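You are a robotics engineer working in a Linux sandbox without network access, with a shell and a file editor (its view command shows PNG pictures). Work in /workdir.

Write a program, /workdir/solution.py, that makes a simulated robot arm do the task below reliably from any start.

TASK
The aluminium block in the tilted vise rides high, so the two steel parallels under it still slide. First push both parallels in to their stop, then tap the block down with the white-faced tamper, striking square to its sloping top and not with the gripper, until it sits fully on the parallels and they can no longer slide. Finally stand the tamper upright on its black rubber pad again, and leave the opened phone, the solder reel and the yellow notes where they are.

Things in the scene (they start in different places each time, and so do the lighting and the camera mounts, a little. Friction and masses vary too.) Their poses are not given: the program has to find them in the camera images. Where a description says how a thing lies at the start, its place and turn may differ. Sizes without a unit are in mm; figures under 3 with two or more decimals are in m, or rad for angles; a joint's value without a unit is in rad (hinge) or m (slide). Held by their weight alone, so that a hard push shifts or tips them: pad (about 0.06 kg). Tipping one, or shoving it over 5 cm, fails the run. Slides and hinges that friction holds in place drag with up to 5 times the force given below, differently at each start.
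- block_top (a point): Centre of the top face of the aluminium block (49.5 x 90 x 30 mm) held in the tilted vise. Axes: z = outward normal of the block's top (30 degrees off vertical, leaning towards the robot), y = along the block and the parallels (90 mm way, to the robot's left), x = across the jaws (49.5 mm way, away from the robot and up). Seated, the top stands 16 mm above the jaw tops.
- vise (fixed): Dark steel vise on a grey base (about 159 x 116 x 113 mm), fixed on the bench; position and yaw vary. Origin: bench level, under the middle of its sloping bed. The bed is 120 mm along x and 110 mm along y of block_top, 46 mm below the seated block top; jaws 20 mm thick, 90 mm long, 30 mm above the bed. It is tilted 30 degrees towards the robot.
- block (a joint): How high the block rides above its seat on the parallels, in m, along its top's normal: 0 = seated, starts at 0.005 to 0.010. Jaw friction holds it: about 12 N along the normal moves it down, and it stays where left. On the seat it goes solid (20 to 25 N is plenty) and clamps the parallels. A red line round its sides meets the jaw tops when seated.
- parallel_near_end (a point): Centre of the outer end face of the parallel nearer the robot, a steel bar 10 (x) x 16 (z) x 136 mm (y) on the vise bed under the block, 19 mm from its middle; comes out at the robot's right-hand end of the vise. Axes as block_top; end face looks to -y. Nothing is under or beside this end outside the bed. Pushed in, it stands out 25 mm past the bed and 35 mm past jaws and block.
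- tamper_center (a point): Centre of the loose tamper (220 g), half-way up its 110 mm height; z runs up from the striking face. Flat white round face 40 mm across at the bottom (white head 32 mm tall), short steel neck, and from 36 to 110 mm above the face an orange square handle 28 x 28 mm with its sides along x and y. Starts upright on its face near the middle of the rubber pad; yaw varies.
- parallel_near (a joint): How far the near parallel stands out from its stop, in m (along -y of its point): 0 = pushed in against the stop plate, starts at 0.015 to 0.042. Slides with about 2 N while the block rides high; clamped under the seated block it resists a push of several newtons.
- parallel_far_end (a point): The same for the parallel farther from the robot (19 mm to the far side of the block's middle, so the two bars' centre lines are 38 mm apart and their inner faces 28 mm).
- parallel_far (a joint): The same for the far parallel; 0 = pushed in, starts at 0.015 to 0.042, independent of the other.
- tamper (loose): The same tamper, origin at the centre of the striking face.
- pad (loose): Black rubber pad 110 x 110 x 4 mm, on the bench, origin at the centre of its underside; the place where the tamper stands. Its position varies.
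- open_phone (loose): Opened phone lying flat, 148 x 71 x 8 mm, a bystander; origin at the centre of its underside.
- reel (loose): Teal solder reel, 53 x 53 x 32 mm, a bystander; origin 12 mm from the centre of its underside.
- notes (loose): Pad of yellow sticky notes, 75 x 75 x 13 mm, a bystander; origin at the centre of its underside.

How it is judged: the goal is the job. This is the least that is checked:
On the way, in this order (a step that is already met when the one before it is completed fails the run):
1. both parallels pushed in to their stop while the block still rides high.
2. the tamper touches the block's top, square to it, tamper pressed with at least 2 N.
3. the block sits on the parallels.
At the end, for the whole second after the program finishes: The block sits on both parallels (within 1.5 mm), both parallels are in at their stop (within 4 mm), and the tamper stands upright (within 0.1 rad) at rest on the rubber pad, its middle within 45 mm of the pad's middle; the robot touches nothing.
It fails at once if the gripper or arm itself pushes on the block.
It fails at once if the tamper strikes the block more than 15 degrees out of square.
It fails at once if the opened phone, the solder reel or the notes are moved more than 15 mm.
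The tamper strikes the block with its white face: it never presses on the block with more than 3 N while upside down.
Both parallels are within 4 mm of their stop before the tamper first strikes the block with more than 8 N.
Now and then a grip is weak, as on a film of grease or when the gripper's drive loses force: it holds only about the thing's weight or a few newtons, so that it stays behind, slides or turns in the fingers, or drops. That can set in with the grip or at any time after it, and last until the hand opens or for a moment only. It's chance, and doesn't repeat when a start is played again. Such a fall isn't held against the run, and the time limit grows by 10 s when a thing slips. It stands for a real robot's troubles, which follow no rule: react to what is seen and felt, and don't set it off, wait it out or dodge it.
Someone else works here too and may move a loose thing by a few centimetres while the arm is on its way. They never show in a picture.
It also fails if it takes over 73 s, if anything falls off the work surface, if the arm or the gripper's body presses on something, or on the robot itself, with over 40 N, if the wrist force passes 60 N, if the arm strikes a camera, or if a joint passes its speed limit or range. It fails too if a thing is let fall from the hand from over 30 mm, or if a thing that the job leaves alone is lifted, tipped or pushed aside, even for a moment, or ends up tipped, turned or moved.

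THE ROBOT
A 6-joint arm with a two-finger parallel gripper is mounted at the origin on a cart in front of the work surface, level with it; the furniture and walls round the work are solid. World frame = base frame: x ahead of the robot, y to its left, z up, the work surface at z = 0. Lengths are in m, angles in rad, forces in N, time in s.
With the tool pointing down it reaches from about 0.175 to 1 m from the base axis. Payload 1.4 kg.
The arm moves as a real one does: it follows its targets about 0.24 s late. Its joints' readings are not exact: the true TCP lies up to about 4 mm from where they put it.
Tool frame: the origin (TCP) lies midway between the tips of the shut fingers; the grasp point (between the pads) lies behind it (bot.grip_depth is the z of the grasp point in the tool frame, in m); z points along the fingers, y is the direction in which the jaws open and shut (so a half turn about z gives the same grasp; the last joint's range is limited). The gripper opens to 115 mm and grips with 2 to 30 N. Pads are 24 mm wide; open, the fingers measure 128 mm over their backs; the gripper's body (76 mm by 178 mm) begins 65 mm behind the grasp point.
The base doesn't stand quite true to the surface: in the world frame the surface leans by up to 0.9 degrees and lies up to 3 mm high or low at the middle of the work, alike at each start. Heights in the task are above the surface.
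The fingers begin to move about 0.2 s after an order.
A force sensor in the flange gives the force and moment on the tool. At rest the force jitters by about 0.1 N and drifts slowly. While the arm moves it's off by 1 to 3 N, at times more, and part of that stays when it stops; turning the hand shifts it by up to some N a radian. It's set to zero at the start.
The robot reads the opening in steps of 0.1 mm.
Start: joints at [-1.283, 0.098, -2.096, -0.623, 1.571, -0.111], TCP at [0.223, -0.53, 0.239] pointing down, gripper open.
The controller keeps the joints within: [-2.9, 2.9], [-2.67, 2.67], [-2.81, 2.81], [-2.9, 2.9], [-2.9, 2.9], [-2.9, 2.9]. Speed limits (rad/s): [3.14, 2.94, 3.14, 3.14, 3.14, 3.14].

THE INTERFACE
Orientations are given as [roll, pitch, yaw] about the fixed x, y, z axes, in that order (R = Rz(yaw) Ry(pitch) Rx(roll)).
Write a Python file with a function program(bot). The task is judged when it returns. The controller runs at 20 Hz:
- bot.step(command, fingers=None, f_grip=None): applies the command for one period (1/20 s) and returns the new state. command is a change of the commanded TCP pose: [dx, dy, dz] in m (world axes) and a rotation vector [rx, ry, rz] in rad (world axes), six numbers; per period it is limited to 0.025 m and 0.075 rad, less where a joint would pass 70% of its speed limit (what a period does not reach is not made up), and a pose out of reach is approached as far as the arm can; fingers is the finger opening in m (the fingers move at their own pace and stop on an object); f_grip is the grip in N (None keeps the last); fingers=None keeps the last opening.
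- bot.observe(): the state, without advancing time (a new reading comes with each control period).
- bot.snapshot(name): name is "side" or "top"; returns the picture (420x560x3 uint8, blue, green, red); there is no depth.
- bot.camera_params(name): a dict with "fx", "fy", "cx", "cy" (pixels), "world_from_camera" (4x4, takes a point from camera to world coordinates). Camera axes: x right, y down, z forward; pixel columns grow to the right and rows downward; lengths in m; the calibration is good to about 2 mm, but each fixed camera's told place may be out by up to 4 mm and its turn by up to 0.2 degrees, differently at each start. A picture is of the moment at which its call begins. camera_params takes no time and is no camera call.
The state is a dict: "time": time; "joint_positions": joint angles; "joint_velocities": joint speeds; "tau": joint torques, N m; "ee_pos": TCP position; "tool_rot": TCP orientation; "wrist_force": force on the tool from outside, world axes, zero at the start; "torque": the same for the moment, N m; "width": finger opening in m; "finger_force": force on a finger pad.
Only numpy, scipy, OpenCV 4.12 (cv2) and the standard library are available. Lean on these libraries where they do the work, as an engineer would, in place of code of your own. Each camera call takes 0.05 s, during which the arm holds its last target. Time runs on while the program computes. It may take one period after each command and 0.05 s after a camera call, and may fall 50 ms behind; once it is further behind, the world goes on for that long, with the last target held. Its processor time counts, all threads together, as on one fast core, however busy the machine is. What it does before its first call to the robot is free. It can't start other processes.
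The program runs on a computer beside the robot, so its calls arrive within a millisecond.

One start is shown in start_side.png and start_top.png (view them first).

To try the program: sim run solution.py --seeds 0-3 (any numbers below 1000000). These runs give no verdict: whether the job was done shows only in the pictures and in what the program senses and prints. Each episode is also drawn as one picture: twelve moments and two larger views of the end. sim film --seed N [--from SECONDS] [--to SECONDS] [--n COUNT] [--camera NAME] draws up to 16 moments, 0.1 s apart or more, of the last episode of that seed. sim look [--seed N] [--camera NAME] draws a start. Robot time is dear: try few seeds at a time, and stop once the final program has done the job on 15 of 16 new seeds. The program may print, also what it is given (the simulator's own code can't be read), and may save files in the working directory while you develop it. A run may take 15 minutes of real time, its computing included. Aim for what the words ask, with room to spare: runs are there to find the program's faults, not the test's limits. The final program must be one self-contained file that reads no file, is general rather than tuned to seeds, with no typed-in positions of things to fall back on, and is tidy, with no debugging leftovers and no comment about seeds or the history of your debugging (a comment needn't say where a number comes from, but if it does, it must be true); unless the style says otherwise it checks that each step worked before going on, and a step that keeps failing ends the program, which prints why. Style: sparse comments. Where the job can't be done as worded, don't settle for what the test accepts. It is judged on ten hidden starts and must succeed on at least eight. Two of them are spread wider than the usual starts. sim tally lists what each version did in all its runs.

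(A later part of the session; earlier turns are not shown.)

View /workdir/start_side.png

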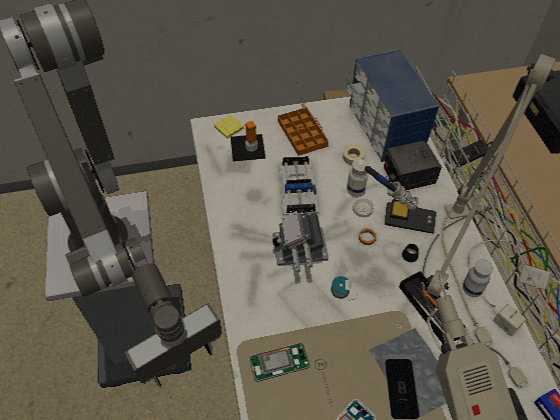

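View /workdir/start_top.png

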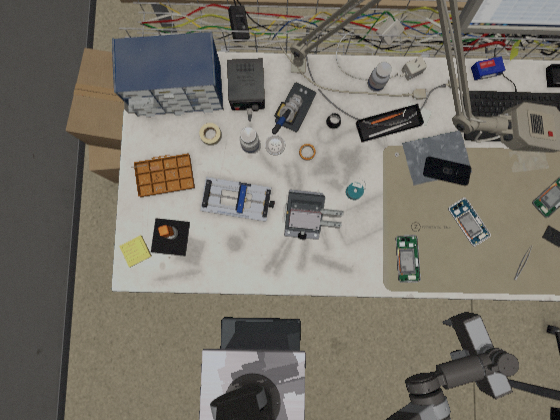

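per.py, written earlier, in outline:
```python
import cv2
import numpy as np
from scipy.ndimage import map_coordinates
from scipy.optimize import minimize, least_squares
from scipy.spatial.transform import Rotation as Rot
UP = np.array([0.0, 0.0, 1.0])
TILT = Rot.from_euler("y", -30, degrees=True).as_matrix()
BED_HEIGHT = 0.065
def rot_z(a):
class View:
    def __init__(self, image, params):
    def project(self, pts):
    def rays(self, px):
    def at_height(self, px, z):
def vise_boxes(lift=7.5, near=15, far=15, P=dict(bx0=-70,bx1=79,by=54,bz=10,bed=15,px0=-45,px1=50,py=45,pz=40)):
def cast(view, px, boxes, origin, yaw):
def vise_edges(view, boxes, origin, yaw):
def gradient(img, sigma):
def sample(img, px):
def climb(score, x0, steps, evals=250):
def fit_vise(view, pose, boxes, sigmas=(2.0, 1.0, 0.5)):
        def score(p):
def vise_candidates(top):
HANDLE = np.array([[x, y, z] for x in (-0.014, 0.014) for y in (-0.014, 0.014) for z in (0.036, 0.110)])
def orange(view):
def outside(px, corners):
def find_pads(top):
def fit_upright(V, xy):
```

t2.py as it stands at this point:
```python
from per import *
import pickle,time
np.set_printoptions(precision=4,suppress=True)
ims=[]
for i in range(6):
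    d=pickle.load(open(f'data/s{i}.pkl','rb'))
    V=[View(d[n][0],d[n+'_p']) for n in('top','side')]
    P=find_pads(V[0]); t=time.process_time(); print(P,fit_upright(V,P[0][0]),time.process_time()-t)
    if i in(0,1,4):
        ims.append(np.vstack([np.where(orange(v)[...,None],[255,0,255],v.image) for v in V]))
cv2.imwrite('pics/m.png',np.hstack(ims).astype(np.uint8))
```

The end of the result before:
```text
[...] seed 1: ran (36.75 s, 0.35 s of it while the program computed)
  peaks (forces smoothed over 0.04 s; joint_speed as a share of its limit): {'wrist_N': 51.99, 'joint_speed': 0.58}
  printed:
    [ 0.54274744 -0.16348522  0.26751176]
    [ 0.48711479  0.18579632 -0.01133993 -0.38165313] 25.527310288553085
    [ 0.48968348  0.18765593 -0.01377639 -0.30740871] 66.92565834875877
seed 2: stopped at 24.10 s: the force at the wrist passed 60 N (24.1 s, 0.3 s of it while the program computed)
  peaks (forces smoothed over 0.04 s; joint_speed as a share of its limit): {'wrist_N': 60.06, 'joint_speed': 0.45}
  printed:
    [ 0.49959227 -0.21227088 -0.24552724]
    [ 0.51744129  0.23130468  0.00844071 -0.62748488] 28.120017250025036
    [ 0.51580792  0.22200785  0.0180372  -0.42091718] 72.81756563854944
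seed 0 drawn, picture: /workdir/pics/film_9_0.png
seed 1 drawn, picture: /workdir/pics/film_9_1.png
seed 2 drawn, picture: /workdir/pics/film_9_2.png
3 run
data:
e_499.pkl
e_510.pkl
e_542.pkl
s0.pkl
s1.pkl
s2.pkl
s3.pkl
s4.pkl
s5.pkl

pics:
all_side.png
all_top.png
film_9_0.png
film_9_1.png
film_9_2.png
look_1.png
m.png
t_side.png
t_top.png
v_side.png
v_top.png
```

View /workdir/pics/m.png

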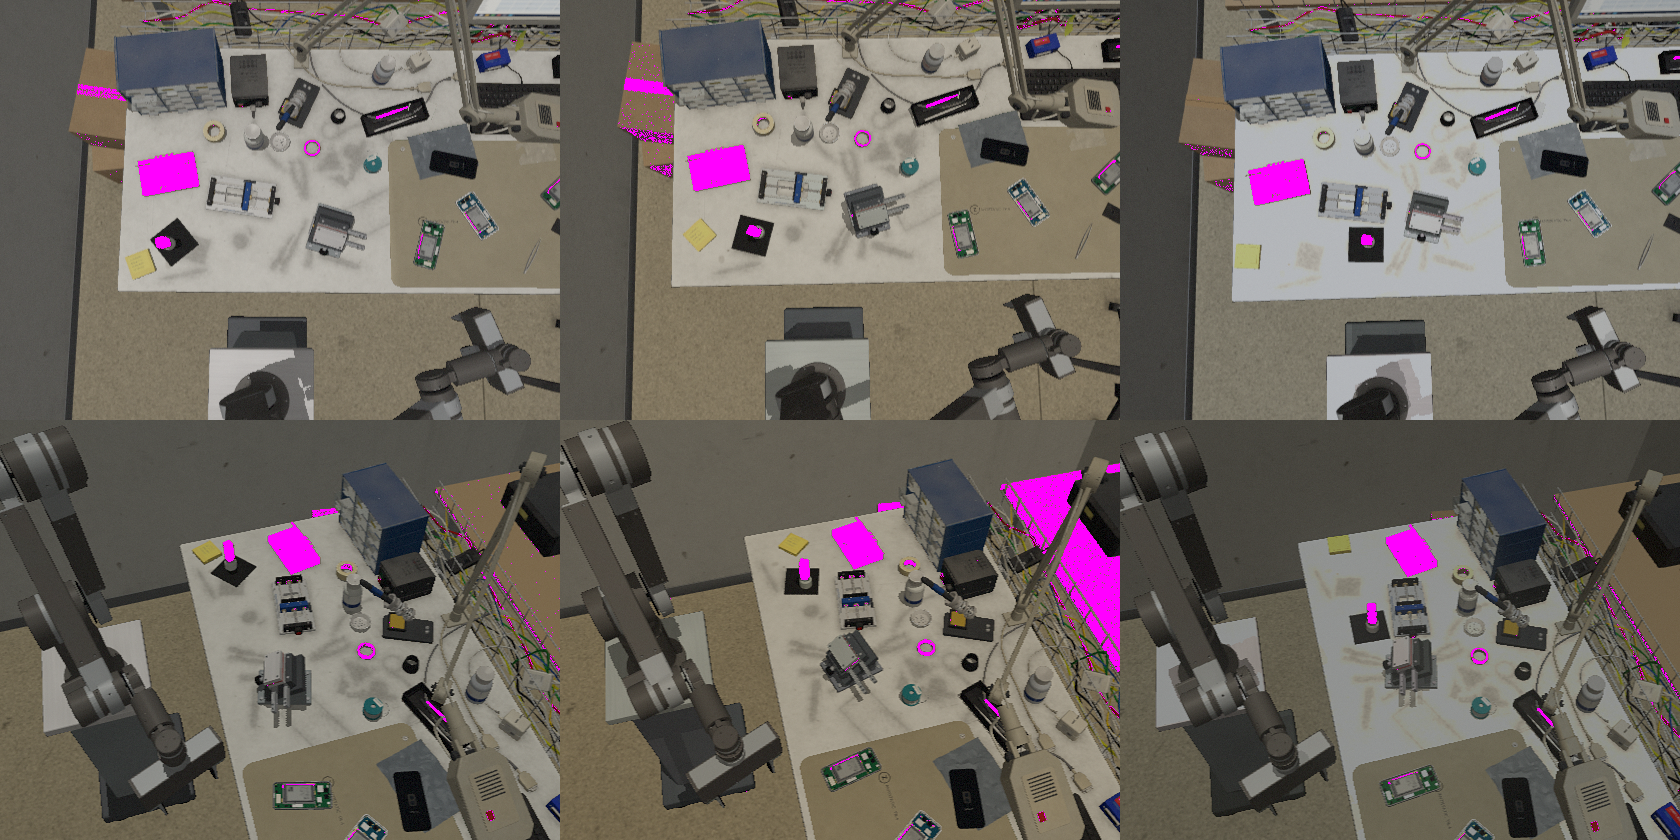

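```bash
cd /workdir; cat > a1.py <<'E'
from per import *
import pickle
np.set_printoptions(precision=1,suppress=True,linewidth=200)
rows=[]
for k in(510,542,499):
    log,pics,o,B=pickle.load(open(f'data/e_{k}.pkl','rb'))
    print('=====',k)
    for i,(tag,p,s) in enumerate(log):
        if (tag[:3]=='par' and i%5==0) or (tag in('press',) and i%2==0) or (tag in('grip','lift','place') and i%3==0 and k==510):
            print(tag,'%.2f'%s['time'],(p-o)@B*1e3,(s['ee_pos']-o)@B*1e3,s['wrist_force']@(B if tag[0:2] in('pa','pr') else np.eye(3)),s['torque']*10,'%.1f %.1f'%(s['width']*1e3,s['finger_force']))
    if k==510:
      for c in(0,1):
        r=[]
        for tag,vs,s in pics:
            if tag in('start','after','end','pre'):continue
            v=View(*vs[c]); u=v.project(s['ee_pos']+[0,0,.03])
            im=cv2.resize(cv2.getRectSubPix(v.image,(110,110),tuple(np.round(u)+.5)),None,fx=4,fy=4,interpolation=cv2.INTER_CUBIC)
            im=cv2.convertScaleAbs(im,alpha=1.4);cv2.putText(im,tag,(5,20),0,.7,(0,0,255),2); r.append(im)
        rows+= [np.hstack(r[:4]),np.hstack(r[4:8])]
cv2.imwrite('pics/m.png',np.vstack(rows))
E
python3 a1.py
```

View /workdir/pics/m.png

View /workdir/pics/film_9_2.png

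```text
===== 510
par-19 2.31 [ -19. -145.    0.] [ -19.6 -145.2    6. ] [-6.7 -3.2 -0.4] [ 0.3  5.2 -0.2] 0.4 0.0
par-19 2.56 [ -19. -145.    0.] [ -17.2 -145.8    3. ] [-6.5 -4.  -0.7] [ 0.   5.2 -0.3] 0.4 0.0
par-19 2.81 [ -19. -141.    0.] [ -17.6 -145.3    1.5] [-6.8 -4.1 -1. ] [ 0.1  5.4 -0.4] 0.4 0.0
par-19 3.06 [ -19. -136.    0.] [ -17.4 -141.5    1. ] [-5.9 -3.6 -1.4] [ 0.3  5.2 -0.2] 0.4 0.0
par-19 3.31 [ -19. -131.    0.] [ -17.9 -136.3    0.9] [-6.5 -4.5 -1.1] [ 0.1  5.3 -0.4] 0.4 0.0
par-19 3.56 [ -19. -126.    0.] [ -17.9 -131.3    0.8] [-7.  -4.4 -0.7] [ 0.3  5.5 -0.2] 0.4 0.0
par-19 3.81 [ -19. -121.    0.] [ -18.  -126.3    0.8] [-6.9 -4.6 -1.3] [ 0.2  5.3 -0.4] 0.4 0.0
par-19 4.06 [ -19. -116.    0.] [ -18.  -121.4    0.8] [-6.8 -3.7 -0.2] [ 0.4  5.1 -0.1] 0.4 0.0
par-19 4.31 [ -19. -111.    0.] [ -18.  -117.7    0.9] [-7.3 -9.6 -2.7] [-7.5  8.7 -5.1] 0.4 2.7
par-19 4.56 [ -19. -106.    0.] [ -18.1 -112.7    0.9] [-7.3 -9.2 -1.8] [-7.6  8.9 -5. ] 0.4 2.7
par-19 4.81 [ -19. -101.    0.] [ -18.1 -107.7    0.9] [ -7.9 -10.1  -1.4] [-7.5  9.1 -5.1] 0.4 2.7
par-19 5.06 [-19. -96.   0.] [ -18.2 -102.7    0.9] [-7.7 -9.9 -1.8] [-7.2  9.2 -5.1] 0.4 2.7
par-19 5.31 [-19. -91.   0.] [-18.2 -97.7   0.9] [-7.8 -9.8 -2. ] [-7.4  9.6 -5. ] 0.4 2.7
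par-19 5.56 [-19. -86.   0.] [-18.3 -92.7   0.9] [-7.8 -9.7 -1. ] [-7.2  9.8 -5. ] 0.4 2.7
par-19 5.81 [-19. -81.   0.] [-18.4 -88.6   0.9] [ -8.2 -14.9  -2. ] [-15.4  12.3 -10. ] 0.4 5.6
par-19 6.06 [-19. -79.   0.] [-18.4 -88.5   1.2] [-10.  -29.9  -3.5] [-35.6  22.4 -22.9] 0.4 13.0
par19 7.41 [  19. -145.    0.] [  17.4 -145.6    1.6] [-6.7 -4.  -0.6] [ 0.   5.1 -0.3] 0.4 0.0
par19 7.66 [  19. -145.    0.] [  18.7 -145.3    0.5] [-6.6 -3.3 -1.2] [ 0.5  5.2 -0.2] 0.4 0.0
par19 7.91 [  19. -141.    0.] [  19.7 -145.2    0.7] [-6.4 -3.2 -1. ] [ 0.2  5.1 -0.2] 0.4 0.0
par19 8.16 [  19. -136.    0.] [  20.3 -141.4    0.7] [-6.7 -4.1 -0.8] [ 0.2  5.  -0.3] 0.4 0.0
par19 8.41 [  19. -131.    0.] [  20.  -136.3    0.8] [-6.9 -4.5 -0.2] [ 0.2  5.4 -0.3] 0.4 0.0
par19 8.66 [  19. -126.    0.] [  20.1 -131.3    0.8] [-7.  -4.9 -1. ] [ 0.2  5.3 -0.3] 0.4 0.0
par19 8.91 [  19. -121.    0.] [  20.1 -126.4    0.9] [-6.6 -4.5 -0.7] [ 0.2  5.3 -0.3] 0.4 0.0
par19 9.16 [  19. -116.    0.] [  20.2 -121.4    1. ] [-6.6 -4.1 -0.7] [ 0.1  5.2 -0.4] 0.4 0.0
par19 9.41 [  19. -111.    0.] [  20.2 -116.4    1. ] [-6.9 -4.3 -0.4] [ 0.1  5.2 -0.3] 0.4 0.0
par19 9.66 [  19. -106.    0.] [  20.3 -112.8    1.2] [ -7.1 -11.4  -1.9] [-8.7  9.3 -5.7] 0.4 3.1
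par19 9.91 [  19. -101.    0.] [  20.2 -108.2    1.2] [ -7.  -10.7  -2.6] [-8.7  8.4 -5.8] 0.4 3.0
par19 10.16 [ 19. -96.   0.] [  20.2 -103.2    1.2] [-7.1 -9.6 -2.9] [-8.6  8.7 -5.6] 0.4 3.0
par19 10.41 [ 19. -91.   0.] [ 20.1 -98.2   1.2] [ -7.7 -10.2  -2.4] [-8.7  9.2 -5.7] 0.4 3.0
par19 10.66 [ 19. -86.   0.] [ 20.1 -93.2   1.2] [ -6.5 -10.8  -2.9] [-8.6  9.3 -5.9] 0.4 3.0
par19 10.91 [ 19. -81.   0.] [ 20.  -88.2   1.2] [ -7.3 -10.2  -2.8] [-8.5  9.8 -5.5] 0.4 3.0
par19 11.16 [ 19. -78.   0.] [ 20.1 -88.    1.5] [ -8.9 -28.1  -6.2] [-33.7  18.3 -21.2] 0.4 11.8
grip 17.32 [-169.   461.1   82.1] [-167.1  460.8   83.9] [ -7.  -16.8  -0.4] [-5.4  2.3  1.9] 70.1 0.0
grip 17.48 [-169.   461.1   82.1] [-167.6  460.6   83.4] [ -6.9 -17.1  -0.6] [-5.7  2.4  1.9] 70.1 0.0
grip 17.62 [-169.   461.1   82.1] [-167.9  460.5   83.1] [ -7.2 -17.5  -1.1] [-5.8  2.4  1.9] 52.8 0.0
grip 17.77 [-169.   461.1   82.1] [-168.   460.4   83. ] [ -8.3 -16.3  -4.5] [-5.6  3.6  2. ] 31.3 28.1
grip 17.93 [-169.   461.1   82.1] [-168.   460.4   83. ] [ -7.2 -15.8   0.7] [-4.9  2.5  1.7] 31.3 28.0
grip 18.07 [-169.   461.1   82.1] [-168.   460.4   83. ] [ -7.1 -15.9   0.8] [-4.5  2.2  1.8] 31.3 28.0
grip 18.23 [-169.   461.1   82.1] [-168.   460.4   83. ] [ -7.2 -16.1   0.8] [-4.8  2.3  1.5] 31.3 28.0
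grip 18.38 [-169.   461.1   82.1] [-168.   460.4   83. ] [ -7.3 -15.7   0.8] [-4.6  2.2  1.9] 31.3 28.0
lift 18.62 [-167.6  461.1   84.6] [-168.   460.4   83. ] [ -7.2 -15.9   0.4] [-4.8  2.3  1.7] 31.3 28.0
lift 18.77 [-147.8  461.1  118.9] [-168.6  459.5   83.8] [ -6.4 -16.3  -4. ] [-5.5  2.   1.5] 31.3 28.0
lift 18.93 [-115.5  461.1  174.8] [-160.6  457.8  101.4] [ -6.  -16.8  -4.9] [-5.6  2.1  1.8] 31.3 28.0
lift 19.07 [-89.7 461.1 219.5] [-134.2  459.2  144.1] [ -8.1 -17.1  -5. ] [-5.5  2.1  1.7] 31.3 28.0
lift 19.23 [-84.  461.1 229.4] [-102.9  461.7  192.8] [ -7.7 -16.2  -1. ] [-5.4  1.8  1.8] 31.3 28.0
lift 19.38 [-84.  461.1 229.4] [-86.5 461.8 220.9] [ -7.1 -16.9  -3.3] [-5.5  2.1  1.7] 31.3 28.0
lift 19.52 [-84.  461.1 229.4] [-85.3 460.1 226.6] [ -6.2 -16.7  -3. ] [-5.5  2.   1.6] 31.3 28.0
lift 19.68 [-84.  461.1 229.4] [-85.6 459.7 227.1] [ -6.4 -16.   -3.1] [-5.2  2.2  1.8] 31.3 28.0
press 22.27 [  0.   0. 114.] [  1.5  -0.6 116.1] [ -6.  -16.6  -3. ] [-3.6  8.2 -1.6] 31.3 28.0
press 22.38 [  0.   0. 114.] [  1.6  -0.7 115.8] [ -5.7 -16.   -3. ] [-3.4  8.3 -1.2] 31.3 28.0
press 22.48 [  0.   0. 114.] [  1.4  -0.7 115.4] [ -5.4 -16.2  -3.2] [-3.3  8.3 -1.4] 31.3 28.0
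press 22.57 [  0.   0. 114.] [  1.2  -0.7 115.2] [ -5.7 -16.3  -2.9] [-3.5  8.  -1.4] 31.3 28.0
press 22.68 [  0.   0. 114.] [  1.1  -0.7 115. ] [ -5.6 -16.9  -3.4] [-3.5  8.2 -1.5] 31.3 28.0
press 22.77 [  0.    0.  113.6] [  1.1  -0.7 114.9] [ -5.6 -16.6  -3.6] [-3.4  8.3 -1.4] 31.3 28.0
press 22.88 [  0.    0.  112.8] [  1.1  -0.7 114.9] [ -5.7 -16.1  -3.1] [-3.3  8.2 -1.5] 31.3 28.0
press 22.98 [  0.   0. 112.] [  1.1  -0.7 114.5] [ -5.5 -16.5  -3.1] [-3.5  8.1 -1.3] 31.3 28.0
press 23.07 [  0.    0.  111.2] [  1.1  -0.7 113.8] [ -5.  -17.4  -2.9] [-3.7  8.2 -1.5] 31.3 28.0
press 23.18 [  0.    0.  110.4] [  1.   -0.7 113. ] [ -6.  -16.8  -3.2] [-3.4  8.4 -1.5] 31.3 28.0
press 23.27 [  0.    0.  109.6] [  1.   -0.7 112.2] [ -6.1 -16.5  -3.1] [-3.4  8.4 -1.5] 31.3 28.0
press 23.38 [  0.    0.  108.8] [  1.   -0.7 111.4] [ -5.8 -16.4  -3. ] [-3.3  8.5 -1.5] 31.3 28.0
press 23.48 [  0.   0. 108.] [  1.   -0.7 110.7] [ -5.6 -16.7  -3. ] [-3.3  8.3 -1.4] 31.3 28.0
press 23.57 [  0.    0.  107.2] [  1.   -0.7 109.9] [ -5.3 -16.7  -3.1] [-3.5  8.2 -1.3] 31.3 28.0
press 23.68 [  0.    0.  106.4] [  1.   -0.7 109.1] [ -5.9 -17.5  -2.5] [-3.7  8.3 -1.5] 31.3 28.0
press 23.77 [  0.    0.  105.6] [  1.   -0.7 108.3] [ -5.5 -16.9  -2.7] [-3.5  8.4 -1.4] 31.3 28.0
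press 23.88 [  0.    0.  104.8] [  1.   -0.7 107.5] [ -5.3 -17.   -2.6] [-3.6  8.3 -1.4] 31.3 28.0
press 23.98 [  0.   0. 104.] [  1.   -0.7 106.7] [ -6.  -17.   -3.5] [-3.4  8.5 -1.3] 31.3 28.0
press 24.07 [  0.    0.  103.2] [  1.4  -0.7 106.4] [ -8.3 -16.    5.2] [-1.3 12.3 -0.9] 31.3 28.0
press 24.18 [  0.    0.  102.4] [  1.4  -0.7 105.9] [ -8.  -16.2   7.3] [-1.3 12.4 -0.9] 31.3 28.0
press 24.27 [  0.    0.  101.6] [  1.4  -0.7 105.2] [ -7.7 -16.3   7.1] [-1.3 12.7 -0.8] 31.3 28.0
press 24.38 [  0.    0.  100.8] [  1.5  -0.7 104.3] [ -7.6 -16.4   7.6] [-1.4 12.4 -0.9] 31.3 28.0
press 24.48 [  0.   0. 100.] [  1.5  -0.7 103.5] [ -8.3 -16.7   8. ] [-1.  12.8 -0.9] 31.3 28.0
press 24.57 [ 0.   0.  99.2] [  1.4  -0.7 102.7] [ -8.  -15.8   7.8] [-0.8 12.6 -0.7] 31.3 28.0
press 24.68 [ 0.   0.  98.4] [  1.5  -0.7 101.9] [ -8.3 -15.8   8.4] [-0.8 12.9 -0.8] 31.3 28.0
press 24.77 [ 0.   0.  97.6] [  1.5  -0.7 101.1] [ -8.9 -15.9   8.5] [-0.8 13.2 -0.7] 31.3 28.0
press 24.88 [ 0.   0.  96.8] [  1.5  -0.7 100.3] [ -8.8 -16.    8.2] [-0.9 12.9 -0.8] 31.3 28.0
press 24.98 [ 0.  0. 96.] [ 1.4 -0.7 99.5] [ -8.3 -16.3   7.8] [-1.1 12.9 -0.7] 31.3 28.0
press 25.07 [ 0.   0.  95.2] [ 1.4 -0.7 98.7] [ -8.2 -16.2   7.6] [-1.  12.7 -0.7] 31.3 28.0
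press 25.18 [ 0.   0.  94.4] [ 1.5 -0.7 97.9] [ -8.4 -16.3   7.5] [-0.9 12.8 -0.8] 31.3 28.0
press 25.27 [ 0.   0.  93.6] [ 1.4 -0.7 97.1] [ -8.2 -16.4   7.8] [-1.  12.8 -0.8] 31.3 28.0
press 25.38 [ 0.   0.  92.8] [ 1.5 -0.7 96.3] [ -8.5 -16.1   9. ] [-0.6 13.4 -0.9] 31.3 28.0
press 25.48 [ 0.  0. 92.] [ 1.8 -0.7 96.2] [-11.9 -15.2  21.3] [ 3.3 20.4  0.5] 31.3 28.0
press 25.57 [ 0.   0.  91.2] [ 1.8 -0.7 96.1] [-14.2 -15.5  30.8] [ 5.4 25.2  1.2] 31.3 28.0
press 25.68 [ 0.   0.  90.4] [ 2.4 -0.8 96. ] [-15.4 -15.2  38. ] [ 6.6 27.7  1.4] 31.2 28.1
press 25.77 [ 0.   0.  90.4] [ 3.  -1.  95.8] [-16.7 -14.8  45.6] [ 7.  30.7  1.6] 30.9 28.3
press 25.88 [ 0.   0.  90.4] [ 3.4 -1.2 95.7] [-17.2 -15.4  49.1] [ 6.5 30.8  1.1] 30.8 28.5
press 25.98 [ 0.   0.  90.4] [ 3.4 -1.2 95.7] [-18.  -15.8  51.4] [ 7.3 32.7  1.4] 30.8 28.5
press 26.07 [ 0.   0.  90.4] [ 3.8 -1.3 95.6] [-15.1 -16.2  46.3] [ 4.3 27.2  0.8] 30.5 28.6
place 29.23 [-146.   450.    90.1] [-131.6  449.1  113.7] [ -7.1 -18.4  -4.6] [-5.4  2.1  1.8] 30.4 28.4
place 29.38 [-146.   450.    90.1] [-144.  448.   95.] [ -7.5 -16.9  -4.1] [-5.6  2.3  1.7] 30.4 28.4
place 29.52 [-146.   450.    90.1] [-142.9  449.6   93.2] [ -7.3 -16.   -3.5] [-5.5  2.3  1.8] 30.4 28.4
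place 29.68 [-146.4  450.    89.4] [-142.6  450.1   93.1] [ -7.1 -16.5  -3.5] [-5.5  2.5  1.8] 30.4 28.4
place 29.82 [-147.5  450.    87.5] [-144.   449.7   91.7] [ -6.8 -15.6  -2.7] [-5.5  2.3  1.7] 30.4 28.4
place 29.98 [-148.7  450.    85.5] [-145.6  449.5   89.6] [ -6.6 -15.9  -2.9] [-5.5  2.3  1.6] 30.4 28.4
place 30.12 [-149.8  450.    83.6] [-147.   449.3   87.5] [ -6.8 -16.4  -2.4] [-5.5  2.1  1.9] 30.4 28.4
place 30.27 [-150.9  450.    81.6] [-148.1  449.3   85.5] [ -6.4 -16.5  -2.6] [-5.5  2.2  1.5] 30.4 28.4
place 30.43 [-152.   450.    79.7] [-149.3  449.3   83.6] [ -6.  -16.7  -3.1] [-5.7  2.   1.7] 30.4 28.4
place 30.57 [-153.2  450.    77.7] [-150.4  449.3   81.6] [ -6.4 -17.4  -3. ] [-5.8  2.3  1.9] 30.4 28.4
place 30.73 [-154.3  450.    75.8] [-151.6  449.3   79.7] [ -7.  -16.3  -2.6] [-5.6  2.3  1.7] 30.4 28.4
place 30.88 [-155.4  450.    73.8] [-152.8  449.2   77.7] [ -6.8 -16.8  -2.1] [-5.6  2.5  1.9] 30.4 28.4
place 31.02 [-156.5  450.    71.9] [-154.   449.2   75.8] [ -6.5 -17.   -3. ] [-5.5  2.1  1.8] 30.4 28.4
place 31.18 [-157.3  450.    70.6] [-154.3  450.1   74.7] [-16.7 -18.6  18. ] [-9.  24.4  2.9] 30.4 28.8
place 31.32 [-157.3  450.    70.6] [-154.2  451.4   74.6] [-22.  -20.   28.1] [-9.9 37.   4. ] 30.2 29.3
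place 31.48 [-157.3  450.    70.6] [-156.   450.1   72.3] [ -6.8 -16.7  -0.3] [-5.6  2.3  1.7] 47.4 0.0
place 31.62 [-157.3  450.    70.6] [-156.5  449.9   71.7] [ -7.2 -16.6   0.2] [-5.5  2.5  1.7] 67.6 0.0
place 31.77 [-157.3  450.    70.6] [-156.5  449.6   71.5] [ -6.8 -16.7   0.2] [-5.4  2.2  1.7] 69.9 0.0
place 31.93 [-157.3  450.    70.6] [-156.4  449.4   71.4] [ -6.7 -16.5  -0.3] [-5.3  2.2  1.7] 69.9 0.0
place 32.08 [-157.3  450.    70.6] [-156.3  449.3   71.4] [ -6.5 -16.6   0.3] [-5.4  2.4  1.8] 70.1 0.0
===== 542
par-19 2.82 [ -19. -145.   -0.] [ -19.6 -145.6    9. ] [1.7 7.3 1.9] [-0.8  2.3  1.3] 0.4 0.0
par-19 3.07 [ -19. -145.   -0.] [ -17.8 -146.1    3.4] [1.8 7.7 2.4] [-0.8  2.1  1.4] 0.4 0.0
par-19 3.32 [ -19. -142.   -0.] [ -17.9 -146.     2.1] [1.6 7.8 2. ] [-0.8  2.1  1.2] 0.4 0.0
par-19 3.57 [ -19. -137.   -0.] [ -18.2 -142.6    1.1] [1.6 7.6 0.9] [-0.8  2.1  1.3] 0.4 0.0
par-19 3.82 [ -19. -132.   -0.] [ -18.9 -137.2    0.4] [1.8 7.9 0.5] [-0.6  2.3  1.4] 0.4 0.0
par-19 4.07 [ -19. -127.   -0.] [ -18.4 -132.5    1. ] [2.  8.  1.3] [-0.9  2.2  1.3] 0.4 0.0
par-19 4.32 [ -19. -122.   -0.] [ -18.4 -129.2    1.4] [ 2.1 -1.7 -5.5] [-14.2  -1.9  -6.8] 0.4 4.3
par-19 4.57 [ -19. -117.   -0.] [ -18.5 -124.5    1.4] [ 2.7 -1.7 -5.9] [-13.9  -2.6  -6.9] 0.4 4.3
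par-19 4.82 [ -19. -112.   -0.] [ -18.5 -119.5    1.4] [ 2.9 -1.4 -5.6] [-14.2  -2.5  -6.9] 0.4 4.3
par-19 5.07 [ -19. -107.   -0.] [ -18.5 -114.6    1.4] [ 2.3 -2.  -5.3] [-14.3  -2.6  -6.9] 0.4 4.3
par-19 5.32 [ -19. -102.   -0.] [ -18.6 -109.6    1.3] [ 2.8 -1.3 -5. ] [-14.   -2.4  -6.7] 0.4 4.3
par-19 5.57 [-19. -97.  -0.] [ -18.6 -104.6    1.3] [ 3.2 -1.6 -5.7] [-14.4  -2.3  -6.8] 0.4 4.3
par-19 5.82 [-19. -92.  -0.] [-18.6 -99.6   1.3] [ 1.8 -2.  -5.8] [-14.2  -2.   -7. ] 0.4 4.3
par-19 6.07 [-19. -87.  -0.] [-18.6 -94.6   1.3] [ 2.6 -2.  -5.7] [-14.3  -2.1  -6.9] 0.4 4.3
par-19 6.32 [-19. -82.  -0.] [-18.7 -89.6   1.2] [ 1.1 -1.1 -5.9] [-14.2  -1.9  -6.9] 0.4 4.3
par-19 6.57 [-19. -80.  -0.] [-18.8 -88.4   1.8] [  3.  -18.1 -18.2] [-39.  -10.1 -21.8] 0.4 12.3
par19 7.92 [  19. -145.    0.] [  16.4 -145.8    1.5] [1.4 7.  2.2] [-0.6  2.   1.3] 0.4 0.0
par19 8.17 [  19. -145.    0.] [  18.6 -145.4    0.8] [2.3 7.3 1.9] [-0.9  2.   1.2] 0.4 0.0
par19 8.42 [  19. -141.   -0.] [  19.4 -145.5    0.9] [2.  7.4 2.2] [-0.9  2.   1.2] 0.4 0.0
par19 8.67 [  19. -136.   -0.] [  19.7 -141.4    1.1] [1.4 7.5 2. ] [-1.   2.2  1.3] 0.4 0.0
par19 8.92 [  19. -131.   -0.] [  19.7 -136.5    1. ] [1.2 7.6 2.2] [-0.7  2.1  1.3] 0.4 0.0
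par19 9.17 [  19. -126.   -0.] [  19.6 -131.5    1.1] [1.8 6.6 2. ] [-0.9  2.1  1.2] 0.4 0.0
par19 9.42 [  19. -121.   -0.] [  19.7 -126.5    1.1] [1.6 7.5 1.5] [-0.9  2.1  1.2] 0.4 0.0
par19 9.67 [  19. -116.   -0.] [  19.6 -122.8    1.5] [ 3.6 -2.  -5.4] [-14.1  -3.8  -7.2] 0.4 4.4
par19 9.92 [  19. -111.   -0.] [  19.6 -118.6    1.4] [ 2.6 -1.7 -5.6] [-13.8  -4.1  -7.2] 0.4 4.4
par19 10.17 [  19. -106.   -0.] [  19.6 -113.6    1.4] [ 3.9 -2.  -5.2] [-14.1  -3.8  -7. ] 0.4 4.4
par19 10.42 [  19. -101.   -0.] [  19.5 -108.6    1.4] [ 3.3 -1.9 -6. ] [-13.8  -3.7  -7.1] 0.4 4.4
par19 10.67 [ 19. -96.  -0.] [  19.5 -103.6    1.4] [ 3.1 -1.8 -6. ] [-14.   -3.6  -7. ] 0.4 4.4
par19 10.92 [ 19. -91.  -0.] [ 19.5 -98.6   1.4] [ 3.5 -1.7 -6.4] [-14.1  -3.3  -7.1] 0.4 4.4
par19 11.17 [ 19. -86.  -0.] [ 19.5 -93.6   1.3] [ 3.2 -2.4 -6.1] [-14.2  -3.4  -7.1] 0.4 4.4
par19 11.42 [ 19. -81.  -0.] [ 19.4 -88.6   1.3] [ 3.2 -2.1 -6.5] [-13.9  -3.2  -7. ] 0.4 4.4
par19 11.67 [ 19. -80.  -0.] [ 19.4 -88.1   2. ] [  5.1 -20.2 -20.2] [-39.3 -14.6 -23.1] 0.4 12.8
press 21.90 [ -0.   0. 114.] [  1.2  -0.9 116.1] [-6.2 12.2  0.4] [-0.6  4.8  1.8] 27.8 31.0
press 22.00 [ -0.   0. 114.] [  1.1  -0.9 115.8] [-6.7 11.8  0. ] [-0.8  4.8  1.7] 27.8 31.0
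press 22.10 [ -0.   0. 114.] [  0.8  -0.9 115.5] [-6.3 12.1  0. ] [-0.7  4.9  1.5] 27.8 31.0
press 22.20 [ -0.   0. 114.] [  0.7  -0.8 115.3] [-6.5 11.7  0.3] [-0.8  4.6  1.7] 27.8 31.0
press 22.30 [ -0.   0. 114.] [  0.7  -0.8 115.2] [-6.3 11.9  0.2] [-1.   4.7  1.7] 27.8 31.0
press 22.40 [  0.    0.  113.2] [  0.7  -0.8 115.1] [-6.6 12.   0.2] [-0.8  4.8  1.6] 27.8 31.0
press 22.50 [  0.    0.  112.4] [  0.7  -0.8 115. ] [-6.5 11.9  0.5] [-0.7  4.7  1.7] 27.8 31.0
press 22.60 [  0.    0.  111.6] [  0.7  -0.9 114.4] [-6.3 12.5  0.6] [-0.8  4.5  1.7] 27.8 31.0
press 22.70 [  0.    0.  110.8] [  0.7  -0.8 113.7] [-6.5 11.8  0.4] [-0.7  4.7  1.8] 27.8 31.0
press 22.80 [  0.   0. 110.] [  0.6  -0.8 112.8] [-6.2 12.2  0.3] [-1.   4.6  1.6] 27.8 31.0
press 22.90 [  0.    0.  109.2] [  0.6  -0.8 112. ] [-5.6 12.   0.3] [-0.5  4.7  1.5] 27.8 31.0
press 23.00 [  0.    0.  108.4] [  0.6  -0.8 111.3] [-6.3 12.3  0.7] [-0.9  4.9  1.6] 27.8 31.0
press 23.10 [  0.    0.  107.6] [  0.6  -0.8 110.5] [-6.4 12.7  0.5] [-0.6  4.6  1.6] 27.8 31.0
press 23.20 [  0.    0.  106.8] [  0.6  -0.8 109.7] [-5.8 12.5  0.3] [-0.6  4.6  1.7] 27.8 31.0
press 23.30 [  0.   0. 106.] [  0.6  -0.8 108.9] [-5.9 12.2  0.4] [-0.8  4.6  1.6] 27.8 31.0
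press 23.40 [  0.    0.  105.2] [  0.6  -0.8 108.1] [-6.4 11.7  0.2] [-0.7  4.8  1.6] 27.8 31.0
press 23.50 [  0.    0.  104.4] [  0.6  -0.8 107.3] [-6.4 12.2  0.3] [-0.7  4.8  1.6] 27.8 31.0
press 23.60 [  0.    0.  103.6] [  0.6  -0.8 106.5] [-6.2 12.1  0.2] [-0.9  4.6  1.8] 27.8 31.0
press 23.70 [  0.    0.  102.8] [  0.6  -0.8 105.7] [-6.1 12.1 -0.3] [-1.   4.7  1.6] 27.8 31.0
press 23.80 [  0.   0. 102.] [  0.6  -0.8 104.9] [-6.2 11.6 -0.1] [-0.9  4.6  1.6] 27.8 31.0
press 23.90 [  0.    0.  101.2] [  0.6  -0.8 104.1] [-6.3 11.5 -0. ] [-0.7  4.6  1.7] 27.8 31.0
press 24.00 [  0.    0.  100.4] [  0.6  -0.8 103.3] [-6.1 12.4 -0.2] [-0.9  4.6  1.6] 27.8 31.0
press 24.10 [ 0.   0.  99.6] [  0.6  -0.8 102.5] [-7.1 11.4  0.2] [-0.9  4.9  1.8] 27.8 31.0
press 24.20 [ 0.   0.  98.8] [  0.6  -0.8 101.7] [-6.5 11.9  0.6] [-0.7  4.6  1.8] 27.8 31.0
press 24.30 [ 0.  0. 98.] [  0.6  -0.8 100.9] [-6.3 11.8  0.5] [-0.9  4.8  1.7] 27.8 31.0
press 24.40 [ 0.   0.  97.2] [  0.6  -0.8 100.1] [-6.7 12.2 -0.1] [-0.9  4.6  1.7] 27.8 31.0
press 24.50 [ 0.   0.  96.4] [ 0.6 -0.8 99.3] [-6.5 12.2 -0.2] [-0.9  4.8  1.7] 27.8 31.0
press 24.60 [ 0.   0.  95.6] [ 0.6 -0.8 98.5] [-6.6 12.  -0.1] [-0.8  4.9  1.7] 27.8 31.0
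press 24.70 [ 0.   0.  94.8] [ 0.6 -0.8 97.7] [-6.2 12.5  0.1] [-0.9  4.7  1.8] 27.8 31.0
press 24.80 [ 0.  0. 94.] [ 0.6 -0.8 96.9] [-6.5 12.2  0.1] [-0.8  4.7  1.8] 27.8 31.0
press 24.90 [ 0.   0.  93.2] [ 0.6 -0.8 96.1] [-6.4 11.8 -0.1] [-0.8  4.5  1.7] 27.8 31.0
press 25.00 [ 0.   0.  92.4] [ 0.6 -0.8 95.3] [-6.1 11.6 -0.1] [-0.8  4.5  1.7] 27.8 31.0
press 25.10 [ 0.   0.  91.6] [ 0.6 -0.8 94.5] [-5.9 11.8 -0.2] [-0.8  4.6  1.4] 27.8 31.0
press 25.20 [ 0.   0.  90.8] [ 0.6 -0.8 93.7] [-5.9 12.   0.4] [-0.6  4.6  1.7] 27.8 31.0
press 25.30 [ 0.  0. 90.] [ 0.6 -0.8 92.9] [-5.8 12.2  0.3] [-0.7  4.8  1.5] 27.8 31.0
press 25.40 [ 0.   0.  89.2] [ 0.6 -0.8 92.1] [-6.3 12.   0.4] [-0.6  4.7  1.8] 27.8 31.0
press 25.50 [ 0.   0.  88.4] [ 0.6 -0.8 91.3] [-6.6 11.9 -0.1] [-1.   4.7  1.6] 27.8 31.0
press 25.60 [ 0.   0.  87.6] [ 0.6 -0.8 90.5] [-6.2 12.1  0.1] [-0.8  4.6  1.6] 27.8 31.0
press 25.70 [ 0.   0.  86.8] [ 0.6 -0.8 89.7] [-5.8 11.9 -0.5] [-0.8  4.7  1.6] 27.8 31.0
press 25.80 [ 0.  0. 86.] [ 0.6 -0.8 88.9] [-6.1 12.   0. ] [-0.9  4.6  1.6] 27.8 31.0
press 25.90 [ 0.   0.  85.2] [ 1.  -1.1 88.6] [-7.5 13.5  7.5] [0.5 7.4 2.9] 27.8 30.9
press 26.00 [ 0.   0.  84.4] [ 1.4 -1.5 88.3] [-7.6 13.2 10.8] [1.3 8.6 3.3] 27.8 30.9
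press 26.10 [ 0.   0.  83.6] [ 1.4 -1.5 87.6] [-7.9 12.9 10.4] [1.3 8.8 3.4] 27.8 30.9
press 26.20 [ 0.   0.  82.8] [ 1.4 -1.5 86.8] [-8.1 13.7 10.5] [1.3 8.5 3.7] 27.8 30.9
press 26.30 [ 0.  0. 82.] [ 1.4 -1.5 85.9] [-7.9 13.  10.6] [1.2 8.7 3.4] 27.8 30.9
press 26.40 [ 0.   0.  81.2] [ 1.4 -1.5 85.1] [-8.1 13.2 10.3] [1.3 8.8 3.5] 27.8 30.9
press 26.50 [ 0.   0.  80.4] [ 1.4 -1.5 84.3] [-8.4 13.2 10.2] [1.4 8.5 3.4] 27.8 30.9
press 26.60 [ 0.   0.  79.6] [ 1.4 -1.5 83.5] [-8.1 13.2 10.6] [1.  8.5 3.3] 27.8 30.9
press 26.70 [ 0.   0.  78.8] [ 1.4 -1.5 82.7] [-8.1 13.1 11.1] [1.4 8.4 3.5] 27.8 30.9
press 26.80 [ 0.  0. 78.] [ 1.4 -1.5 81.9] [-8.1 12.6 11.5] [1.3 8.5 3.5] 27.8 30.9
press 26.90 [ 0.   0.  77.2] [ 1.4 -1.5 81.1] [-7.7 13.3 11.3] [1.3 8.7 3.4] 27.8 30.9
press 27.00 [ 0.   0.  76.4] [ 1.8 -1.8 80.8] [-8.9 13.9 17.5] [ 2.  10.9  4.3] 27.8 30.9
press 27.10 [ 0.   0.  75.6] [ 2.3 -2.3 80.7] [-9.9 14.7 24.9] [ 3.5 13.7  5.2] 27.8 31.0
press 27.20 [ 0.   0.  74.8] [ 2.8 -2.9 80.5] [-10.7  15.   29.5] [ 3.2 15.6  4.9] 27.8 30.8
press 27.30 [ 0.  0. 74.] [ 3.3 -3.3 80.4] [-12.   17.1  37.2] [ 4.5 18.9  6.1] 27.8 30.9
press 27.40 [ 0.  0. 74.] [ 3.7 -3.7 80.3] [-13.   19.2  44.2] [ 5.8 21.5  7. ] 27.8 30.7
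press 27.50 [ 0.  0. 74.] [ 4.1 -4.1 80.3] [-14.   19.7  48.7] [ 6.4 22.8  7.6] 27.8 30.7
press 27.60 [ 0.  0. 74.] [ 4.2 -4.2 80.2] [-14.1  20.4  50. ] [ 6.7 24.2  8.1] 27.8 30.6
press 27.70 [ 0.  0. 74.] [ 4.2 -4.2 80.2] [-14.6  21.   51.3] [ 7.3 25.5  8.3] 27.9 30.6
===== 499
par-19 2.32 [ -19. -145.    0.] [ -19.5 -145.2    9.1] [-0.5  1.7  1. ] [ 0.5  2.7 -0.5] 0.4 0.0
par-19 2.57 [ -19. -145.    0.] [ -17.6 -145.7    3.2] [-0.8  1.7  0.8] [ 0.6  2.8 -0.2] 0.4 0.0
par-19 2.82 [ -19. -142.   -0.] [ -17.5 -145.7    1.8] [-0.4  1.3  1.1] [ 0.5  2.7 -0.1] 0.4 0.0
par-19 3.07 [ -19. -137.   -0.] [ -17.4 -142.5    1.1] [-0.7  1.2  1. ] [ 0.7  2.5 -0.2] 0.4 0.0
par-19 3.32 [ -19. -132.   -0.] [ -17.9 -137.3    0.9] [0.2 0.9 1.4] [ 0.5  2.6 -0.2] 0.4 0.0
par-19 3.57 [ -19. -127.   -0.] [ -18.  -132.4    0.9] [-0.3  1.5  1.4] [ 0.6  2.7 -0.2] 0.4 0.0
par-19 3.82 [ -19. -122.   -0.] [ -18.  -127.4    0.9] [-0.6  1.5  2.1] [ 0.4  2.6 -0.2] 0.4 0.0
par-19 4.07 [ -19. -117.   -0.] [ -18.  -122.4    0.9] [0.4 1.3 0.5] [ 0.5  2.7 -0.3] 0.4 0.0
par-19 4.32 [ -19. -112.   -0.] [ -18.  -117.4    0.9] [0.  1.7 1.2] [ 0.6  2.7 -0.2] 0.4 0.0
par-19 4.57 [ -19. -107.   -0.] [ -18.  -114.2    1. ] [-0.8 -4.7  0.3] [-9.4  7.  -6.1] 0.4 3.4
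par-19 4.82 [ -19. -102.   -0.] [ -18.1 -109.3    1. ] [-0.4 -4.8 -1.3] [-9.5  6.3 -5.9] 0.4 3.4
par-19 5.07 [-19. -97.  -0.] [ -18.1 -104.3    1. ] [-1.5 -5.7 -1.2] [-9.3  6.  -6. ] 0.4 3.4
par-19 5.32 [-19. -92.  -0.] [-18.1 -99.3   0.9] [-1.3 -5.2 -1.4] [-9.5  6.1 -6. ] 0.4 3.4
par-19 5.57 [-19. -87.  -0.] [-18.1 -94.3   0.9] [-1.5 -5.3 -0.6] [-9.4  6.2 -5.9] 0.4 3.4
par-19 5.82 [-19. -82.  -0.] [-18.2 -91.6   1. ] [ -1.9 -16.3  -2.4] [-24.5  11.9 -14.9] 0.4 8.6
par-19 6.07 [-19. -82.  -0.] [-18.3 -91.6   1.3] [ -3.1 -26.7  -4.8] [-40.   17.1 -24.1] 0.4 13.9
par19 7.17 [  19. -145.   -0.] [   6.9 -145.6    1. ] [-0.   1.7  1.3] [ 0.5  2.5 -0.4] 0.4 0.0
par19 7.42 [  19. -145.   -0.] [  18.5 -145.3    1.1] [-0.7  2.1  0.8] [ 0.7  2.7 -0.2] 0.4 0.0
par19 7.67 [  19. -144.   -0.] [  19.1 -145.5    0.6] [-1.1  1.8  1. ] [ 0.6  2.5 -0.2] 0.4 0.0
par19 7.92 [  19. -139.   -0.] [  20.2 -144.2    0.7] [-0.9  1.1  0.9] [ 0.7  2.5 -0.4] 0.4 0.0
par19 8.17 [  19. -134.   -0.] [  20.  -139.3    0.8] [-0.4  0.9  1.1] [ 0.6  2.6 -0.2] 0.4 0.0
par19 8.42 [  19. -129.   -0.] [  20.  -134.4    0.8] [-0.1  1.2  0.6] [ 0.6  2.6 -0.3] 0.4 0.0
par19 8.67 [  19. -124.   -0.] [  20.  -131.3    1.1] [-0.5 -8.2 -2.3] [-12.9   6.1  -8. ] 0.4 4.4
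par19 8.92 [  19. -119.   -0.] [  20.  -127.1    1.1] [-0.1 -7.9 -3.7] [-13.    5.5  -7.8] 0.4 4.4
par19 9.17 [  19. -114.   -0.] [  20.  -122.1    1.1] [-0.4 -8.7 -3.5] [-12.9   5.8  -8. ] 0.4 4.4
par19 9.42 [  19. -109.   -0.] [  19.9 -117.1    1. ] [-0.9 -7.9 -3.1] [-12.8   5.8  -7.8] 0.4 4.4
par19 9.67 [  19. -104.   -0.] [  19.9 -112.1    1. ] [-0.3 -7.4 -3.4] [-13.    5.9  -7.7] 0.4 4.4
par19 9.92 [ 19. -99.  -0.] [  19.9 -107.     1. ] [-1.2 -8.4 -4.8] [-12.7   5.8  -7.9] 0.4 4.4
par19 10.17 [ 19. -94.  -0.] [  19.9 -102.     1. ] [-0.7 -7.9 -5.2] [-12.9   6.1  -7.8] 0.4 4.4
par19 10.42 [ 19. -89.  -0.] [ 19.8 -97.    1. ] [-1.  -7.9 -5.3] [-12.8   6.6  -7.8] 0.4 4.4
par19 10.67 [ 19. -84.  -0.] [ 19.8 -92.    1. ] [-0.8 -7.1 -6.6] [-13.    6.9  -8. ] 0.4 4.3
par19 10.92 [ 19. -82.  -0.] [ 19.9 -91.3   1.4] [ -1.  -23.7 -11.8] [-35.6  12.7 -20.9] 0.4 11.9
```

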